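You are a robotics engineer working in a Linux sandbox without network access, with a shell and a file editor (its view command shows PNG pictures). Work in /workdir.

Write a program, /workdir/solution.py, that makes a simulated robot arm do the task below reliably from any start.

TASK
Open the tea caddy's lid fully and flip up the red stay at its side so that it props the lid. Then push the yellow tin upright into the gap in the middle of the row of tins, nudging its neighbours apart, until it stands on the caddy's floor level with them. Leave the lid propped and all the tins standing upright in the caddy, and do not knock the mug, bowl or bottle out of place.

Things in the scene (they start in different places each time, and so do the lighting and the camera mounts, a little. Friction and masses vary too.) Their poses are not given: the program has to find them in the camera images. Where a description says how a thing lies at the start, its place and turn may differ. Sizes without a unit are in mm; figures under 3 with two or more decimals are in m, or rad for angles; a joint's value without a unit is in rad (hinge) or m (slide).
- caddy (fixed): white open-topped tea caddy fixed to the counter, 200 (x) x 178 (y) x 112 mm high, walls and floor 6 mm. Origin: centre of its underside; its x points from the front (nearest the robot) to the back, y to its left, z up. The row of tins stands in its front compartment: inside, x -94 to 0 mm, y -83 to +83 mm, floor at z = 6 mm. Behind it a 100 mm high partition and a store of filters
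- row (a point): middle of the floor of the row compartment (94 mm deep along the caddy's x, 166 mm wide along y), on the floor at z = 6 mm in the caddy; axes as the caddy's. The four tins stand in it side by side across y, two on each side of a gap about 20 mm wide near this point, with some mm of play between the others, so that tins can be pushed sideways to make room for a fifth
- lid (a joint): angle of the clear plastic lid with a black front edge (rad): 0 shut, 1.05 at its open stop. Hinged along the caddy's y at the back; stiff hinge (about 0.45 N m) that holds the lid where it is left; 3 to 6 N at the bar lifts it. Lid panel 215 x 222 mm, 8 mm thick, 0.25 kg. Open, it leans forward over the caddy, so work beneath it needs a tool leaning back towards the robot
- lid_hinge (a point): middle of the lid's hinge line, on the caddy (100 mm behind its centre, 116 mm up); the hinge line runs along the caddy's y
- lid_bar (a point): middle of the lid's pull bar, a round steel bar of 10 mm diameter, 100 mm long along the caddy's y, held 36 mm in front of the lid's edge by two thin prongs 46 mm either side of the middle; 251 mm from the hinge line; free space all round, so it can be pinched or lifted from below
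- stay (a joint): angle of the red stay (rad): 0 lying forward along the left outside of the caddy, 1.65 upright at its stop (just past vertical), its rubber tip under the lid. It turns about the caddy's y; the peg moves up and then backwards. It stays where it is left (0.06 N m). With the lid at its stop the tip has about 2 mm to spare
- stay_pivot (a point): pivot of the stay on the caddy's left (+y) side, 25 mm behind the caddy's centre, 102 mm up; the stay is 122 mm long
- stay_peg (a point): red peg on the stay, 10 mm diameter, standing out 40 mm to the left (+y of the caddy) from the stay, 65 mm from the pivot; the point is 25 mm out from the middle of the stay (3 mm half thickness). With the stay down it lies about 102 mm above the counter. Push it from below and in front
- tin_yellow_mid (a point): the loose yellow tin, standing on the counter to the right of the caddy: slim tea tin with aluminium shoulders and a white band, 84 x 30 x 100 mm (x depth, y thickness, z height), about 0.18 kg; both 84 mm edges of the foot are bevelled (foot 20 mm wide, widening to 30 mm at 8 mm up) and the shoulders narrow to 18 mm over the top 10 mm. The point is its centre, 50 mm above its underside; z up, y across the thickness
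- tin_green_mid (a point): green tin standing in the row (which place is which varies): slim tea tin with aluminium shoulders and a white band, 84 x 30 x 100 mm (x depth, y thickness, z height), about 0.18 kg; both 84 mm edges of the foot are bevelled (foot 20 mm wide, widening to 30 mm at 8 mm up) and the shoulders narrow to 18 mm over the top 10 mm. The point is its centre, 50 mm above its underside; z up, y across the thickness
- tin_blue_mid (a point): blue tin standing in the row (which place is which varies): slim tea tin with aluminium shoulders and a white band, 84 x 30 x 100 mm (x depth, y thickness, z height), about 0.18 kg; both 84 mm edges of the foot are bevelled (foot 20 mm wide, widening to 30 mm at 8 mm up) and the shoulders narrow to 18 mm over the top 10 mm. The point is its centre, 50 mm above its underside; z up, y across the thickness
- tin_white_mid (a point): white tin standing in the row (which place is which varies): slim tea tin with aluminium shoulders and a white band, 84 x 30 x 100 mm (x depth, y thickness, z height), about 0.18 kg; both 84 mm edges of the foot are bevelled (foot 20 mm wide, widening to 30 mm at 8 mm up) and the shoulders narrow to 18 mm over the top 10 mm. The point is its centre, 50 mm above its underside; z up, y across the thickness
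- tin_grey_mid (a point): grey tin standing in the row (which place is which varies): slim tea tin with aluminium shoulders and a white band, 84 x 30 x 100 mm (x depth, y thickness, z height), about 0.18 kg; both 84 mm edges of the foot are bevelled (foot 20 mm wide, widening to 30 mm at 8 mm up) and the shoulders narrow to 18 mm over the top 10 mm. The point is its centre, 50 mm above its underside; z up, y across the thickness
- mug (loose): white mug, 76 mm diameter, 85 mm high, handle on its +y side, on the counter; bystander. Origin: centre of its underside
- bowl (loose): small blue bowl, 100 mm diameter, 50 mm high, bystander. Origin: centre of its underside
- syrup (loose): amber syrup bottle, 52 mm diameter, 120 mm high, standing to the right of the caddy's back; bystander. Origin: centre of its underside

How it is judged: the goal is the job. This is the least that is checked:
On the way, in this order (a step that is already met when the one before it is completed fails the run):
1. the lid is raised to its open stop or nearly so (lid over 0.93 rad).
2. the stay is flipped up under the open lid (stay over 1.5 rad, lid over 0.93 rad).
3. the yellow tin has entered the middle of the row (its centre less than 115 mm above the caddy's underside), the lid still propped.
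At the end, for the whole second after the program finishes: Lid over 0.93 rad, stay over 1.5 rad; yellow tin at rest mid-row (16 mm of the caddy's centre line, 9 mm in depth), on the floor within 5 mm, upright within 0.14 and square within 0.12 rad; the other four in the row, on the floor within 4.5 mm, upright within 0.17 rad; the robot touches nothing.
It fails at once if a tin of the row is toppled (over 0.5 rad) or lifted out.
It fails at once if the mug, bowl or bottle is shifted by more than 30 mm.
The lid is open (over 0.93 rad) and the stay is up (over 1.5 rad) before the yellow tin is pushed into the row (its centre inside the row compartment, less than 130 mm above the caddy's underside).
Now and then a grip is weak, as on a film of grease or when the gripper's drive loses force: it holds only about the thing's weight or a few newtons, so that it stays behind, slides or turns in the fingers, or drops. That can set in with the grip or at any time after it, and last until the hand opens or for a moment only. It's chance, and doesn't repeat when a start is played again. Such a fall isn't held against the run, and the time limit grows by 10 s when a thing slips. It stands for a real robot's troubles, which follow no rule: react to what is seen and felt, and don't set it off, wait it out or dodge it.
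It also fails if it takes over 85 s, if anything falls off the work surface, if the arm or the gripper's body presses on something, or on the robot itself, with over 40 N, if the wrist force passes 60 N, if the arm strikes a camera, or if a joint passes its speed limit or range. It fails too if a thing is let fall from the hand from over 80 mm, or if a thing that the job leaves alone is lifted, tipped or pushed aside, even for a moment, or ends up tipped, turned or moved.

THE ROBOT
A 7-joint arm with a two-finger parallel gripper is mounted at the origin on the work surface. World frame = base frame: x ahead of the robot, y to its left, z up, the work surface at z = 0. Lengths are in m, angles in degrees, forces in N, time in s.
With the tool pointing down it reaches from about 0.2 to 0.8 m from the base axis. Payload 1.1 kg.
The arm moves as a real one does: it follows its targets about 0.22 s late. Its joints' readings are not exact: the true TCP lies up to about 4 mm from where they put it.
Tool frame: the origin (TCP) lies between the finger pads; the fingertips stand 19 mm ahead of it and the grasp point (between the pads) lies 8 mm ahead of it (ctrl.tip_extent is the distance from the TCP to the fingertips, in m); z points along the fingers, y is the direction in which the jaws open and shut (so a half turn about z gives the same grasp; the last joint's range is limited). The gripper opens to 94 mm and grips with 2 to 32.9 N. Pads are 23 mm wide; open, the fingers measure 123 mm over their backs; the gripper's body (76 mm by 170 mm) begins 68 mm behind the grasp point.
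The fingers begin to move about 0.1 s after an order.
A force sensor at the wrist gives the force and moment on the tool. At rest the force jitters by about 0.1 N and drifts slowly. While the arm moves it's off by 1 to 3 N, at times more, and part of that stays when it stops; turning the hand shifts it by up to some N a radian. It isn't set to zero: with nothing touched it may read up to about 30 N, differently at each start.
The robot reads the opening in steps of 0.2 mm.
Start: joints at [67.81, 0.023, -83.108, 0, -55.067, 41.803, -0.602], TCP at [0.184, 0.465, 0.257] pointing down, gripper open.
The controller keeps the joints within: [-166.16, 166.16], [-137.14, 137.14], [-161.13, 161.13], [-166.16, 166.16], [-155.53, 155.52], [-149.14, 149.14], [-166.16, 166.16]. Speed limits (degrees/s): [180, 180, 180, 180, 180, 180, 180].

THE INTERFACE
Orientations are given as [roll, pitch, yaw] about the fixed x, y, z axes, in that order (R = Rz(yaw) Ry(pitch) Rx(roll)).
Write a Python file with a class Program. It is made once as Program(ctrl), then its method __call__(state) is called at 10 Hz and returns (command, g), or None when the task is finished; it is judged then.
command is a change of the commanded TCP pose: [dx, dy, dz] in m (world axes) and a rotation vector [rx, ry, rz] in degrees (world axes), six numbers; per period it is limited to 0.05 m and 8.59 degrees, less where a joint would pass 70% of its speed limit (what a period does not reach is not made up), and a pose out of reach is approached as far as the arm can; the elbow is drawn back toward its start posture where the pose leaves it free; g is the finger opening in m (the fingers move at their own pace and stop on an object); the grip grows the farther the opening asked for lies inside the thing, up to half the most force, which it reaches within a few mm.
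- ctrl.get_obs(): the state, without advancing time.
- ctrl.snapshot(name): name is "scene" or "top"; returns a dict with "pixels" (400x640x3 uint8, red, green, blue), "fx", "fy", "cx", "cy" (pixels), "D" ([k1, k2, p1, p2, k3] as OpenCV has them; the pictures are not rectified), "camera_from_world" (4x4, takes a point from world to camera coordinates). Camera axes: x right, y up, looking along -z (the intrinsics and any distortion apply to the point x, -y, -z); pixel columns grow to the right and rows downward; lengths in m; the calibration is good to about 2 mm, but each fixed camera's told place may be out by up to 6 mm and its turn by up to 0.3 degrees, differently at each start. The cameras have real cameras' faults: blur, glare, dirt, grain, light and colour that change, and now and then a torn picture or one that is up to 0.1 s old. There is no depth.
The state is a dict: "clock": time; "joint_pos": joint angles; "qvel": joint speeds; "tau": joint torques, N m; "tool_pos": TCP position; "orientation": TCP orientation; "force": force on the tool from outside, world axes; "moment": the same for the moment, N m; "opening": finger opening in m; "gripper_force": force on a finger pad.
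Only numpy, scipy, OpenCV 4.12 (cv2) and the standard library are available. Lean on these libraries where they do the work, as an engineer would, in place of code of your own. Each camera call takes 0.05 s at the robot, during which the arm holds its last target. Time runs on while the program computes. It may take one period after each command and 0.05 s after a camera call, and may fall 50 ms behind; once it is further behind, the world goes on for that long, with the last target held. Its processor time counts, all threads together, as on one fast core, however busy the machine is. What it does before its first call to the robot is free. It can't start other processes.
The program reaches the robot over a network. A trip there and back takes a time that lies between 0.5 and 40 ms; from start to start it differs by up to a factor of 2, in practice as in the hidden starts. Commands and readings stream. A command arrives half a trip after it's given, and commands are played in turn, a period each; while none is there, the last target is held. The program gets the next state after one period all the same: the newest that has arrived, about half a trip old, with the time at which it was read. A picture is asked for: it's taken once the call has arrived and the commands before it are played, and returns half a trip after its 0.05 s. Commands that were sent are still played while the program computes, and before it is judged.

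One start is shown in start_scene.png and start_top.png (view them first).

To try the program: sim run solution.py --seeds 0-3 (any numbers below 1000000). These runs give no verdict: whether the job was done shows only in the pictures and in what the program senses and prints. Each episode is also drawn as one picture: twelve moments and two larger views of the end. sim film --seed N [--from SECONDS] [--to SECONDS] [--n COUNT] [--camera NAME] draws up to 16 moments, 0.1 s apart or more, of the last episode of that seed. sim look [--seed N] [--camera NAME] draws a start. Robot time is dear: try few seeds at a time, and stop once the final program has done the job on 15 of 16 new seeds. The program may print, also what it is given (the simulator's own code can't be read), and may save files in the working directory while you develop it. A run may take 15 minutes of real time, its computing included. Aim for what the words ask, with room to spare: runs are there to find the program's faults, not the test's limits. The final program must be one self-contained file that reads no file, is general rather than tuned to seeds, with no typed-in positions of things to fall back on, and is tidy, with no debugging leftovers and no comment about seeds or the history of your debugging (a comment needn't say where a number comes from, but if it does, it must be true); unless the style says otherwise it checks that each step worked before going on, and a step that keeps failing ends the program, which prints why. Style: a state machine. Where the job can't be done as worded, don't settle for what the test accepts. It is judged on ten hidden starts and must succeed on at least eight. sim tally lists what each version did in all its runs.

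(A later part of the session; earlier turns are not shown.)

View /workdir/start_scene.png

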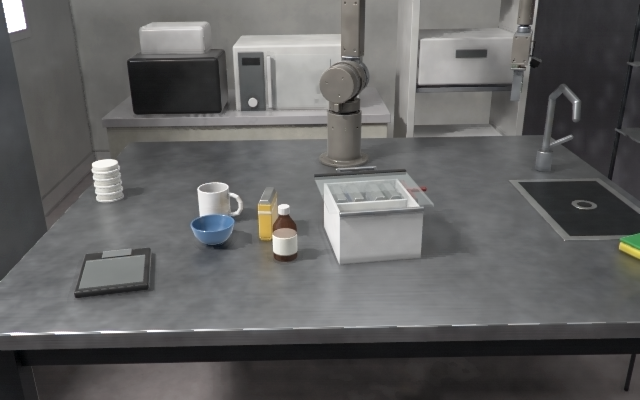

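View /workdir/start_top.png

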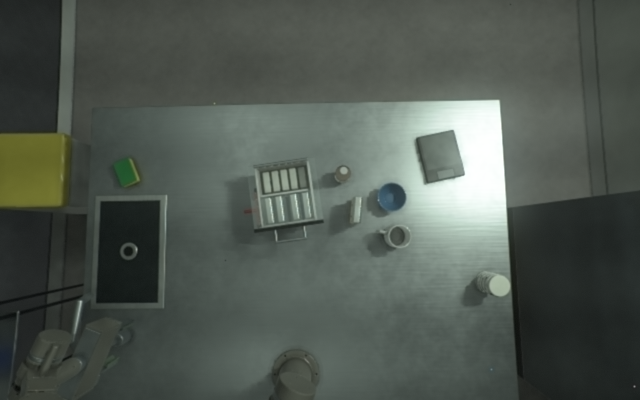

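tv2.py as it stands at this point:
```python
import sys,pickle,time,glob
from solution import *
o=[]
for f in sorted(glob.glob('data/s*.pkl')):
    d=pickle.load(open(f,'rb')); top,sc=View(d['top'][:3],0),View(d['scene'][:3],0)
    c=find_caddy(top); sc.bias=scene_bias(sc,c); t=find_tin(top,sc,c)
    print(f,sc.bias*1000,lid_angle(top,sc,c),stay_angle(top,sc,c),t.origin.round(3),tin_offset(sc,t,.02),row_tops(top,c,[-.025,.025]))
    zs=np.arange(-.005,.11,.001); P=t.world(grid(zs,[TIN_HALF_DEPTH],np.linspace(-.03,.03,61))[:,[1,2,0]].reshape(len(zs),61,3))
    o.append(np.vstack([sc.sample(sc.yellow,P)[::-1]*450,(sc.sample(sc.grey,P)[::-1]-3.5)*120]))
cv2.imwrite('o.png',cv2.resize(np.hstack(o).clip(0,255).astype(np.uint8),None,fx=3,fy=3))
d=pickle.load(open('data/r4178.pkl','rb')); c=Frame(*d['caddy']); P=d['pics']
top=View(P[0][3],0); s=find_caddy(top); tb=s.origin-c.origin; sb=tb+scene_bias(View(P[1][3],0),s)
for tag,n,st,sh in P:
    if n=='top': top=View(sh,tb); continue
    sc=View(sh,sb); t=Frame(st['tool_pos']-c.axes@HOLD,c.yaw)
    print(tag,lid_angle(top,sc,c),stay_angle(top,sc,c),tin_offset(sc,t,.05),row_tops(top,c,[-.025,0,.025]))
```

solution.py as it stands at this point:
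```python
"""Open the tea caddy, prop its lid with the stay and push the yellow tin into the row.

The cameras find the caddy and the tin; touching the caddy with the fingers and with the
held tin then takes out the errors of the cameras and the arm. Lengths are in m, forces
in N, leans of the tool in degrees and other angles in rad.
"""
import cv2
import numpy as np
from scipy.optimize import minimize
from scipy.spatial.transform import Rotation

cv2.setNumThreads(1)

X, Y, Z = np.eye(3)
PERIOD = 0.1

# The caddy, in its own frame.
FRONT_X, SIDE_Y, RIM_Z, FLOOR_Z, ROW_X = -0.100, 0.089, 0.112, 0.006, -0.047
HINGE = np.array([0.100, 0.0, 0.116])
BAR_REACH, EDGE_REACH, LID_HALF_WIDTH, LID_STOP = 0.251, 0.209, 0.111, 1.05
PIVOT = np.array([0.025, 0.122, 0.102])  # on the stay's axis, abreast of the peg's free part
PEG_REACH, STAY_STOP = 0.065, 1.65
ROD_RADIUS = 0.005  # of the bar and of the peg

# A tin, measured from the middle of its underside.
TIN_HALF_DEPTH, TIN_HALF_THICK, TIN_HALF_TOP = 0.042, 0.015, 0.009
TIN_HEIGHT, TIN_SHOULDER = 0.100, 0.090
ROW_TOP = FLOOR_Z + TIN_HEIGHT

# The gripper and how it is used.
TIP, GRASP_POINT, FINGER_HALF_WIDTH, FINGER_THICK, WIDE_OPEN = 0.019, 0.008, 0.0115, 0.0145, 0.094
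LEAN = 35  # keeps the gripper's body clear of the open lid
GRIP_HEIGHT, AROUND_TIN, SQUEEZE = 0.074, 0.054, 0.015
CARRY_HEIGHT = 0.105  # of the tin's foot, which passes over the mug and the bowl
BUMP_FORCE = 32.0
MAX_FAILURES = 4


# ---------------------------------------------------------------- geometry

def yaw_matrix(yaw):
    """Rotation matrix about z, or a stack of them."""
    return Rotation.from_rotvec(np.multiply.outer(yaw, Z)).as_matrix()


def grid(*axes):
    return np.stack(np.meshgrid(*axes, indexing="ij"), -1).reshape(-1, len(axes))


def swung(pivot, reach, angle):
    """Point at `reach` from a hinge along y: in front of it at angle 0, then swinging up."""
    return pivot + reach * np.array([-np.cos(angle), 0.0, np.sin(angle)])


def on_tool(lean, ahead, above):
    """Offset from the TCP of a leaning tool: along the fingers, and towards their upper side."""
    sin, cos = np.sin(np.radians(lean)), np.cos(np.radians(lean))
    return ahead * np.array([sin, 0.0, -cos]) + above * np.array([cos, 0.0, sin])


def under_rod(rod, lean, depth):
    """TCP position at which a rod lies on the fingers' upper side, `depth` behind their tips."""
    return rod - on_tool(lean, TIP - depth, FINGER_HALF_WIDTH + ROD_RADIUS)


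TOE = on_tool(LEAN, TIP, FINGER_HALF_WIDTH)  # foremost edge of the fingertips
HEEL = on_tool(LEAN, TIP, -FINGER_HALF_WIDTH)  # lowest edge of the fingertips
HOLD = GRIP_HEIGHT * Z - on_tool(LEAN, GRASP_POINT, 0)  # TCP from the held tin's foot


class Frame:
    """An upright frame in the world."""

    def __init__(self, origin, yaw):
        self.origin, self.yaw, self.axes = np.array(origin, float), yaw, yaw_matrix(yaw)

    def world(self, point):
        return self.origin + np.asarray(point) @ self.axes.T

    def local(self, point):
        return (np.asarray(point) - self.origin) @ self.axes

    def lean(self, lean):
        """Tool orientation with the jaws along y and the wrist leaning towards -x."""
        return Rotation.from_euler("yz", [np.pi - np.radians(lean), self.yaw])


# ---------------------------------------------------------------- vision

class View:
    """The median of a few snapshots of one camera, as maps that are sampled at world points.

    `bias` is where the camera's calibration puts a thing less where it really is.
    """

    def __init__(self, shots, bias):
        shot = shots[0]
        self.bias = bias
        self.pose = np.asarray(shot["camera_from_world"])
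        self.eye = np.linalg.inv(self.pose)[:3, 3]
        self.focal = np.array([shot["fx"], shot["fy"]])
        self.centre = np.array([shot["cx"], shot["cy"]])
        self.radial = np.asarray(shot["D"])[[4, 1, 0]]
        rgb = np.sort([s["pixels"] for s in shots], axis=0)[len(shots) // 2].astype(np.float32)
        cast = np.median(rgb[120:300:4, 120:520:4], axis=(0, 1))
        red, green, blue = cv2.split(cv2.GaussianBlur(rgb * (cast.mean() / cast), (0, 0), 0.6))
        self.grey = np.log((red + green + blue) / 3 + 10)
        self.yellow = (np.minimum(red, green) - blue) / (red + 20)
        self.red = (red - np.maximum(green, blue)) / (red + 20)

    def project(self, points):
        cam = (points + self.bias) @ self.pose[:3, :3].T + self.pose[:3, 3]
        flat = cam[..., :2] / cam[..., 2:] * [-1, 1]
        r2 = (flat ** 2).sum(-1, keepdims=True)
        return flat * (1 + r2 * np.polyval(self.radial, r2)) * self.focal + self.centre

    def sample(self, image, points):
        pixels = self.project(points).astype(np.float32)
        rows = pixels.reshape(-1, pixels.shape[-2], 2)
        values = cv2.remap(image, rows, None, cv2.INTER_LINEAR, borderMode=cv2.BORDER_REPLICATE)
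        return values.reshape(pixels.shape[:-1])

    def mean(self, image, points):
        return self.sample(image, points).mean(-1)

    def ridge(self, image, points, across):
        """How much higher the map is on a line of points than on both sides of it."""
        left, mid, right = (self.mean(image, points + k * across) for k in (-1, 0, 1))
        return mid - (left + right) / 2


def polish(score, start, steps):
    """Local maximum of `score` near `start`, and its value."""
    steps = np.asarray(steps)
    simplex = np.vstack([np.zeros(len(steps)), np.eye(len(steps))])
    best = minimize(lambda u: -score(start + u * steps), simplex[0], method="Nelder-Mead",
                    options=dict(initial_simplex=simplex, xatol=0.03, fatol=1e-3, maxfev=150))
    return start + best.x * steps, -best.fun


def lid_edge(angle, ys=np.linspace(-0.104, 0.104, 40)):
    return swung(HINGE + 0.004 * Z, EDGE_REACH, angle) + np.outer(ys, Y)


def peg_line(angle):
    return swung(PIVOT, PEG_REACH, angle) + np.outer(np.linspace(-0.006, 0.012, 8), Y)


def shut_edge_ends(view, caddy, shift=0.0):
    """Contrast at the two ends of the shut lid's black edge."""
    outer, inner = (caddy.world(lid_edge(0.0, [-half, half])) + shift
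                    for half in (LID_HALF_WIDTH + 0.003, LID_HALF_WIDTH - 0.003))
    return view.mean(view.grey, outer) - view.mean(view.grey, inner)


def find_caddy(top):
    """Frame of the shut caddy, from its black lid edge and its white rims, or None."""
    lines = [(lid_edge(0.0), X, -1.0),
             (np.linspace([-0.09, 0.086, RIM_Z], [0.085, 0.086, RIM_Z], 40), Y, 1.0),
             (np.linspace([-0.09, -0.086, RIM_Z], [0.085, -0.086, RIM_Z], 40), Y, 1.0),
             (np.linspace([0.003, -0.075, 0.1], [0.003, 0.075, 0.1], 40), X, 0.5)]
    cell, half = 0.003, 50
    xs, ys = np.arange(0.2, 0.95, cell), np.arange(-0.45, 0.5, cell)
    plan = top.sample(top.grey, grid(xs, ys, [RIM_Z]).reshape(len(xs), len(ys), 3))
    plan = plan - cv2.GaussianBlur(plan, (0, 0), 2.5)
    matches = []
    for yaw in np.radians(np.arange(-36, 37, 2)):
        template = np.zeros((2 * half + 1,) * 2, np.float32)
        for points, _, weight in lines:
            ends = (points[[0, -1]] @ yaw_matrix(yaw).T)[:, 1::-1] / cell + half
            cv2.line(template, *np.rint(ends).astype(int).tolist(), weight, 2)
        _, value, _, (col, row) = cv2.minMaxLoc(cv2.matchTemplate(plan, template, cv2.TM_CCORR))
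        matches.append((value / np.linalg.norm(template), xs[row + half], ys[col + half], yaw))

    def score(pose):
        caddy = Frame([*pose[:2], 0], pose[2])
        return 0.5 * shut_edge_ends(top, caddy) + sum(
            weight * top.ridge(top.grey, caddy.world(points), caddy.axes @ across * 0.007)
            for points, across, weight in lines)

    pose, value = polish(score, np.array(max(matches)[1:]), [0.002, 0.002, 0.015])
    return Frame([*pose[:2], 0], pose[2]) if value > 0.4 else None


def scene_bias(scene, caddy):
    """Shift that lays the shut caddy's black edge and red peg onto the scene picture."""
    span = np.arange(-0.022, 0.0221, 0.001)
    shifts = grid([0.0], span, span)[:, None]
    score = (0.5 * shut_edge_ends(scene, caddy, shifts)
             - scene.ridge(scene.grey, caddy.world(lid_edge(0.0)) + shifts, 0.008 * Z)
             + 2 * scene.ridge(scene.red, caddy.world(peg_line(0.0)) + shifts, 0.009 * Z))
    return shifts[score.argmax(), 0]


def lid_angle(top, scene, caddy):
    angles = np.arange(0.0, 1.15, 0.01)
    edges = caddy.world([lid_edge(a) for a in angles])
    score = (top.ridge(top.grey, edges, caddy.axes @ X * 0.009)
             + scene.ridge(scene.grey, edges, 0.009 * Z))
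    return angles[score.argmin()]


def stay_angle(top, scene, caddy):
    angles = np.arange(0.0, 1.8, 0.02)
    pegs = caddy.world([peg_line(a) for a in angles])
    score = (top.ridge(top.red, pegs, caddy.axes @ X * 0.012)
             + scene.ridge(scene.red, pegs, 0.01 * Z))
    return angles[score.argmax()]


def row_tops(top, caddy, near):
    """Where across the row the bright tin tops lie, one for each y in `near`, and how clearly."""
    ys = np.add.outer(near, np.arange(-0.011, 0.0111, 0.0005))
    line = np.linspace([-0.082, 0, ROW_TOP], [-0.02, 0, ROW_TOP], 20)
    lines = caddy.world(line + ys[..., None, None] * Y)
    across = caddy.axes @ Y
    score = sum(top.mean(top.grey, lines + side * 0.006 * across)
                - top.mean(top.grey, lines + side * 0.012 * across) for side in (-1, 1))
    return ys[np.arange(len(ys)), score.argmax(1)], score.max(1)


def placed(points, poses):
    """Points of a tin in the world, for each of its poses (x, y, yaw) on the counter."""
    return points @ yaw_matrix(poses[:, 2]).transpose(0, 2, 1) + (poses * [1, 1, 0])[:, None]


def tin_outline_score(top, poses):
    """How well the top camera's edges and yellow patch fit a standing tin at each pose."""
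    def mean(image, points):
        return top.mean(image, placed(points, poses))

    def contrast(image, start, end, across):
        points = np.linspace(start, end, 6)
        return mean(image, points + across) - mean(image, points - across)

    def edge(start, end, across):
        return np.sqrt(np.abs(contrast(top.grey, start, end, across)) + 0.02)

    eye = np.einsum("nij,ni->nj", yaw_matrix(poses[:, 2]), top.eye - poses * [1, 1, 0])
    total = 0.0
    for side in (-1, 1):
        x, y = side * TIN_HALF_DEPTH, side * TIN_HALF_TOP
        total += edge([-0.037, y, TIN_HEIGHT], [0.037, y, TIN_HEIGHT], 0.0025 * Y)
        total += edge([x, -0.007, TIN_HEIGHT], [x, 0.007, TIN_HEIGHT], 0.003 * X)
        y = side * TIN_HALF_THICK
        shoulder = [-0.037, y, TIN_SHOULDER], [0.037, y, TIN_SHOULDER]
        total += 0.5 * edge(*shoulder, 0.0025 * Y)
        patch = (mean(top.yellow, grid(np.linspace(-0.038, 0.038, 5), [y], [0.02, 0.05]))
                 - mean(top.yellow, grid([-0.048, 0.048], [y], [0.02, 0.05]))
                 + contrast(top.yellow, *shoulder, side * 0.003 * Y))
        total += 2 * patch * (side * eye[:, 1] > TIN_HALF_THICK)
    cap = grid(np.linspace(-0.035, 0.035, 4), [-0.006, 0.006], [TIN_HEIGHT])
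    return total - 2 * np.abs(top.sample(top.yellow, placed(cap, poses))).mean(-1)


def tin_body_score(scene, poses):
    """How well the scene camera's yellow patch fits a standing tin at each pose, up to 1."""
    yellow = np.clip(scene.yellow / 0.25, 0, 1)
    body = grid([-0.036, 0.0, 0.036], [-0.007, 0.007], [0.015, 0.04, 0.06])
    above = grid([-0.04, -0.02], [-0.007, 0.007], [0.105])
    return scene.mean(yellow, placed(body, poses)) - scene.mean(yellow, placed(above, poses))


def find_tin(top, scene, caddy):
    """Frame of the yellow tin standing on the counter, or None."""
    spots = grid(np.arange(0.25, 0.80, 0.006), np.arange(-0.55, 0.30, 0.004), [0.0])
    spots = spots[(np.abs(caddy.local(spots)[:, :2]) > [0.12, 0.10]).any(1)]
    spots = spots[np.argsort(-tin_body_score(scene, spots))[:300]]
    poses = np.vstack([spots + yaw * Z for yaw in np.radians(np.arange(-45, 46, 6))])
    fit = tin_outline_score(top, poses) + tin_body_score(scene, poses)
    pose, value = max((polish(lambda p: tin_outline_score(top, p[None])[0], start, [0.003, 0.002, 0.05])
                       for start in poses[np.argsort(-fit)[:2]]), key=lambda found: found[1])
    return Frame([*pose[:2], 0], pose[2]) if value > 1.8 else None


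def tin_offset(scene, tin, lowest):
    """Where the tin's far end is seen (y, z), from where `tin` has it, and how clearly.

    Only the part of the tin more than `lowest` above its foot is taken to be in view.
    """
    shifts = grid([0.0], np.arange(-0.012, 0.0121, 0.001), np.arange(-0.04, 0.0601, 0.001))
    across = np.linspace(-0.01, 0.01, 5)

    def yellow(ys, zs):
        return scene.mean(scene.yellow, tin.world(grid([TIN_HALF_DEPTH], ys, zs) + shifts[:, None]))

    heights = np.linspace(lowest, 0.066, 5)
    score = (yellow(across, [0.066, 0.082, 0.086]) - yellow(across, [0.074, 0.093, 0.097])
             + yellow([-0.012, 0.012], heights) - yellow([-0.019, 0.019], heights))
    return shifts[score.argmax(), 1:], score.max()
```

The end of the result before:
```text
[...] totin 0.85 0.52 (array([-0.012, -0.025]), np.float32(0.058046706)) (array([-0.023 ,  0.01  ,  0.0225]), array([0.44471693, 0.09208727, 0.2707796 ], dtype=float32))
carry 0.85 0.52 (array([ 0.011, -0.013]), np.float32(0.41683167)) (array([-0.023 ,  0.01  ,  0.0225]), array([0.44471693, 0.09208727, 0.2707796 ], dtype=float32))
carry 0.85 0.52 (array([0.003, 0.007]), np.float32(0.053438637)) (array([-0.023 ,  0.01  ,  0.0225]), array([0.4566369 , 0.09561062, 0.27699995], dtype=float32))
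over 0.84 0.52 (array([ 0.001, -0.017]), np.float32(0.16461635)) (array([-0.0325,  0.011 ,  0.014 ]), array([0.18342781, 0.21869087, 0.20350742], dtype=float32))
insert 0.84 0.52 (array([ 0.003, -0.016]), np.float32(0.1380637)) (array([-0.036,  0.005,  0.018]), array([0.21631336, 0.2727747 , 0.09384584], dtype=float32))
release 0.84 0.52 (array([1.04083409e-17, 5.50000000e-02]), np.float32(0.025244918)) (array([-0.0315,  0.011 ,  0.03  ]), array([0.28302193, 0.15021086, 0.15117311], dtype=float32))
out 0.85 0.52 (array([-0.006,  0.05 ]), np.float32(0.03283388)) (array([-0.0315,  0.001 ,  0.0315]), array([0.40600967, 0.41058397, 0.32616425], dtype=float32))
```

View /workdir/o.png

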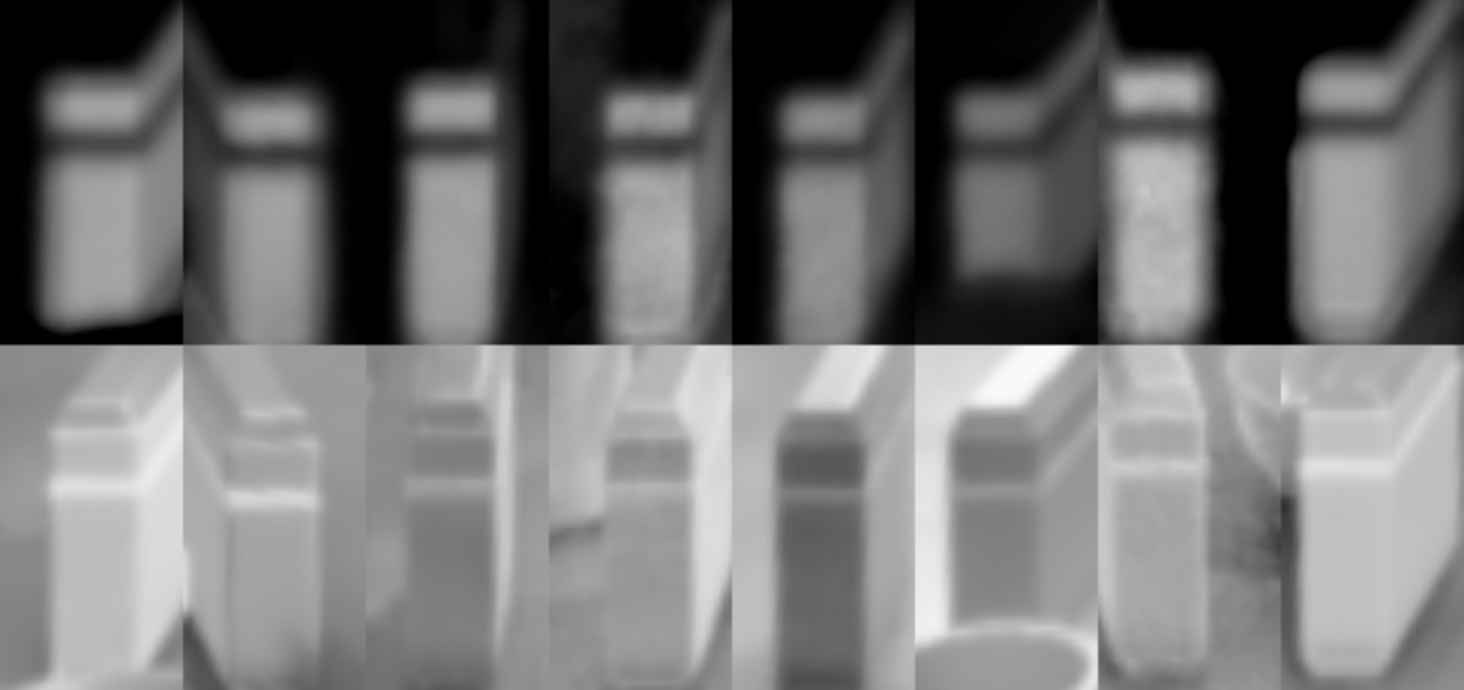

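```bash
cd /workdir; cat > ov.py <<'E'
import pickle
from solution import *
def draw(sh,v,c,la,sa,S,W=580):
    ctr=v.project(c.world([-.02,0,.17]))
    im=cv2.warpAffine(np.median([s['pixels'] for s in sh],0).astype(np.uint8),np.array([[S,0,W/2-S*ctr[0]],[0,S,W/2-S*ctr[1]]]),(W,W),flags=cv2.INTER_CUBIC)
    for P in (lid_edge(la),peg_line(sa),np.array([[-.1,-.089,.112],[-.1,.089,.112],[.1,.089,.112],[.1,-.089,.112],[-.1,-.089,.112]]),np.array([[.1,-.089,0],[.1,.089,0]]),swung(HINGE,.251,la)+np.outer([-.05,.05],Y)):
        cv2.polylines(im,[((v.project(c.world(P))-ctr)*S+W/2).round().astype(int)],False,(0,255,0))
    return im
d=pickle.load(open('data/r4178.pkl','rb')); c=Frame(*d['caddy']); P=d['pics']
top=View(P[0][3],0); s=find_caddy(top); tb=s.origin-c.origin
o=[draw(P[i][3],View(P[i][3],tb if P[i][1]=='top' else 0),c,la,sa,5.5 if P[i][1]=='top' else 3.2) for i,la,sa in((0,0,0),(1,0,0),(6,1.05,1.65),(7,1.05,1.65))]
for k in (0,7):
    d=pickle.load(open(f'data/s{k}.pkl','rb')); c=find_caddy(View(d['top'],0)); o.append(draw(d['scene'],View(d['scene'],0),c,0,0,3.2))
cv2.imwrite('o.png',np.vstack([np.hstack(o[:3]),np.hstack(o[3:])])[:,:,::-1])
E
python3 ov.py
```

View /workdir/o.png

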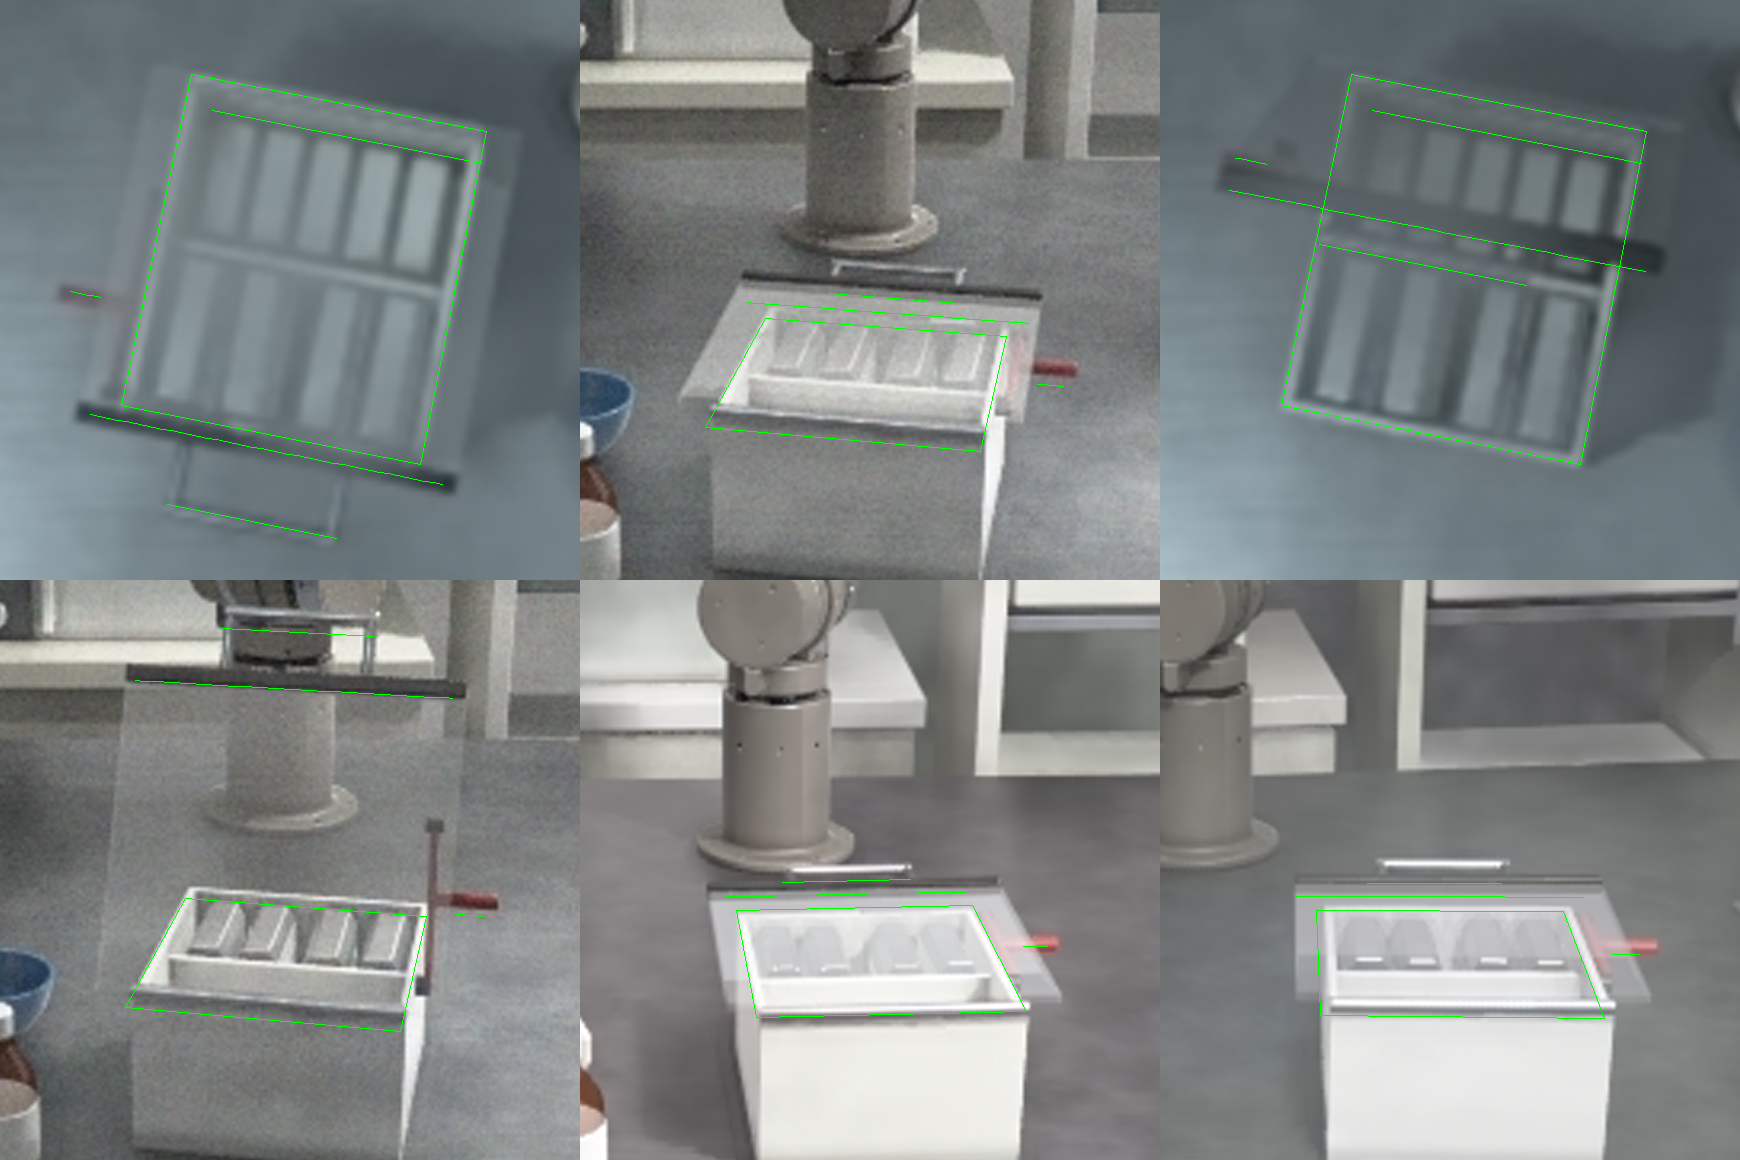

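```bash
cd /workdir; python3 - <<'E'
s=open('solution.py').read()
def rep(a,b):
    global s
    assert a in s,a
    s=s.replace(a,b)
rep("BAR_REACH, EDGE_REACH, LID_HALF_WIDTH, LID_STOP = 0.251, 0.209, 0.111, 1.05\n","BAR_REACH, EDGE_REACH, LID_HALF_WIDTH, LID_STOP = 0.251, 0.208, 0.111, 1.05\nBAR_RISE, EDGE_RISE = 0.025, 0.045  # angles at which the bar and black edge stand when shut\n")
rep("swung(HINGE + 0.004 * Z, EDGE_REACH, angle)","swung(HINGE, EDGE_REACH, angle + EDGE_RISE)")
rep("TIN_HEIGHT, TIN_SHOULDER = 0.100, 0.090","TIN_HEIGHT, TIN_SHOULDER, TIN_BAND = 0.100, 0.090, 0.066")
rep('''    score = (0.5 * shut_edge_ends(scene, caddy, shifts)
             - scene.ridge(scene.grey, caddy.world(lid_edge(0.0)) + shifts, 0.008 * Z)
             + 2 * scene.ridge(scene.red, caddy.world(peg_line(0.0)) + shifts, 0.009 * Z))
''','''    peg = peg_line(0.0)
    score = (0.5 * shut_edge_ends(scene, caddy, shifts)
             - scene.ridge(scene.grey, caddy.world(lid_edge(0.0)) + shifts, 0.005 * Z)
             + 2 * scene.ridge(scene.red, caddy.world(peg) + shifts, 0.008 * Z)
             - 2 * scene.mean(scene.red, caddy.world(peg[-3:] + 0.009 * Y) + shifts))
''')
rep('''    score = (top.ridge(top.grey, edges, caddy.axes @ X * 0.009)
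             + scene.ridge(scene.grey, edges, 0.009 * Z))
    return angles[score.argmin()]
''','''    darkness = np.minimum(-top.ridge(top.grey, edges, caddy.axes @ X * 0.011),
                          -scene.ridge(scene.grey, edges, 0.011 * Z))
    return angles[darkness.argmax()]
''')
rep('''def stay_angle(top, scene, caddy):
    angles = np.arange(0.0, 1.8, 0.02)
    pegs = caddy.world([peg_line(a) for a in angles])
    score = (top.ridge(top.red, pegs, caddy.axes @ X * 0.012)
             + scene.ridge(scene.red, pegs, 0.01 * Z))
    return angles[score.argmax()]
''','''def stay_redness(scene, caddy):
    """How much redder the place of the raised stay's outer half is than its surroundings."""
    line = np.linspace(swung(PIVOT, 0.08, STAY_STOP), swung(PIVOT, 0.105, STAY_STOP), 10)
    lines = line + np.arange(-0.034, -0.019, 0.001)[:, None, None] * Y
    return scene.ridge(scene.red, caddy.world(lines), caddy.axes @ Y * 0.008).max()
''')
rep('''    heights = np.linspace(lowest, 0.066, 5)
    score = (yellow(across, [0.066, 0.082, 0.086]) - yellow(across, [0.074, 0.093, 0.097])
             + yellow([-0.012, 0.012], heights) - yellow([-0.019, 0.019], heights))
''','''    heights = [0.045, 0.055, 0.075, 0.08]
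    score = (yellow(across, TIN_BAND + np.array([-0.012, -0.006, 0.006, 0.018]))
             - yellow(across, TIN_BAND + np.array([0.0, 0.0, 0.025, 0.032]))
             + (yellow([-0.012, 0.012], heights) - yellow([-0.019, 0.019], heights)) / 2)
''')
rep('''def tin_offset(scene, tin, lowest):
    """Where the tin's far end is seen (y, z), from where `tin` has it, and how clearly.

    Only the part of the tin more than `lowest` above its foot is taken to be in view.
    """''','''def tin_offset(scene, tin):
    """Where the tin's far end is seen (y, z), from where `tin` has it, and how clearly."""''')
open('solution.py','w').write(s)
t=open('tv2.py').read().replace('stay_angle(top,sc,c)','stay_redness(sc,c)').replace(',t,.02)',',t)').replace(',t,.05)',',t)').replace("o=[]","o=[];np.set_printoptions(suppress=True,precision=4,legacy='1.25')")
open('tv2.py','w').write(t)
E
python3 tv2.py
```

View /workdir/o.png

```text
data/s0.pkl [ 0. 11.  1.] 0.01 0.0013756827 [ 0.457 -0.38   0.   ] (array([-0.011,  0.   ]), 0.26076823) (array([-0.0265,  0.025 ]), array([0.4881, 0.4489], dtype=float32))
data/s1.pkl [0. 8. 7.] 0.0 0.0023823688 [ 0.498 -0.178  0.   ] (array([-0.008, -0.003]), 0.27780706) (array([-0.022,  0.028]), array([0.5646, 0.5025], dtype=float32))
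data/s2.pkl [ 0. -8. -4.] 0.0 0.000116290525 [ 0.588 -0.281  0.   ] (array([-0.003,  0.   ]), 0.30519038) (array([-0.0265,  0.0255]), array([0.441 , 0.2529], dtype=float32))
data/s3.pkl [ 0.  1. 18.] 0.02 0.002181862 [ 0.596 -0.325  0.   ] (array([ 0.   , -0.003]), 0.2769748) (array([-0.023 ,  0.0225]), array([0.2701, 0.1525], dtype=float32))
data/s4.pkl [0. 1. 4.] 0.0 0.0007201857 [ 0.453 -0.433  0.   ] (array([-0.002, -0.003]), 0.24467176) (array([-0.027 ,  0.0265]), array([0.3892, 0.3001], dtype=float32))
data/s5.pkl [ 0.  0. 10.] 0.0 0.0009898376 [ 0.45  -0.339  0.   ] (array([-0.005, -0.003]), 0.19776964) (array([-0.0245,  0.026 ]), array([0.4685, 0.4029], dtype=float32))
data/s6.pkl [0. 3. 5.] 0.04 0.00057014637 [ 0.615 -0.273  0.   ] (array([-0.01 ,  0.001]), 0.33959097) (array([-0.0225,  0.0265]), array([0.382 , 0.4126], dtype=float32))
data/s7.pkl [ 0. 16.  5.] 0.02 0.0013571405 [ 0.576 -0.339  0.   ] (array([-0.012,  0.003]), 0.34631965) (array([-0.0255,  0.024 ]), array([0.5564, 0.4907], dtype=float32))
survey 0.02 0.004882394 (array([0.01 , 0.013]), 0.02682947) (array([-0.023 ,  0.0105,  0.0225]), array([0.2703, 0.0475, 0.1518], dtype=float32))
tostay 1.01 0.0005887719 (array([-0.002,  0.012]), 0.012801154) (array([-0.023 ,  0.0085,  0.0215]), array([0.3309, 0.151 , 0.1449], dtype=float32))
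toy 0.87 0.06875492 (array([ 0.012, -0.008]), 0.0085578) (array([-0.023 ,  0.0085,  0.021 ]), array([0.2694, 0.1626, 0.1212], dtype=float32))
totin 0.36 0.070085846 (array([-0.012, -0.02 ]), 0.03811384) (array([-0.023 ,  0.0105,  0.0225]), array([0.4456, 0.0929, 0.2739], dtype=float32))
carry 1.01 0.06792048 (array([ 0.008, -0.003]), 0.32726932) (array([-0.023 ,  0.0105,  0.0225]), array([0.4456, 0.0929, 0.2739], dtype=float32))
carry 0.38 0.068882 (array([-0.002,  0.02 ]), 0.03581934) (array([-0.023 ,  0.01  ,  0.0225]), array([0.4577, 0.0964, 0.2803], dtype=float32))
over 1.01 0.08054688 (array([-0.002, -0.008]), 0.14044903) (array([-0.0325,  0.011 ,  0.014 ]), array([0.1813, 0.2179, 0.2049], dtype=float32))
insert 0.39 0.07547955 (array([-0.002, -0.007]), 0.13985053) (array([-0.036 ,  0.0055,  0.018 ]), array([0.2121, 0.2737, 0.0974], dtype=float32))
release 0.39 0.08118651 (array([-0.007,  0.048]), 0.015312726) (array([-0.0315,  0.011 ,  0.03  ]), array([0.2806, 0.1527, 0.1485], dtype=float32))
out 0.39 0.07624288 (array([-0.01 ,  0.055]), 0.018863257) (array([-0.031 ,  0.001 ,  0.0315]), array([0.406 , 0.4139, 0.3297], dtype=float32))
```

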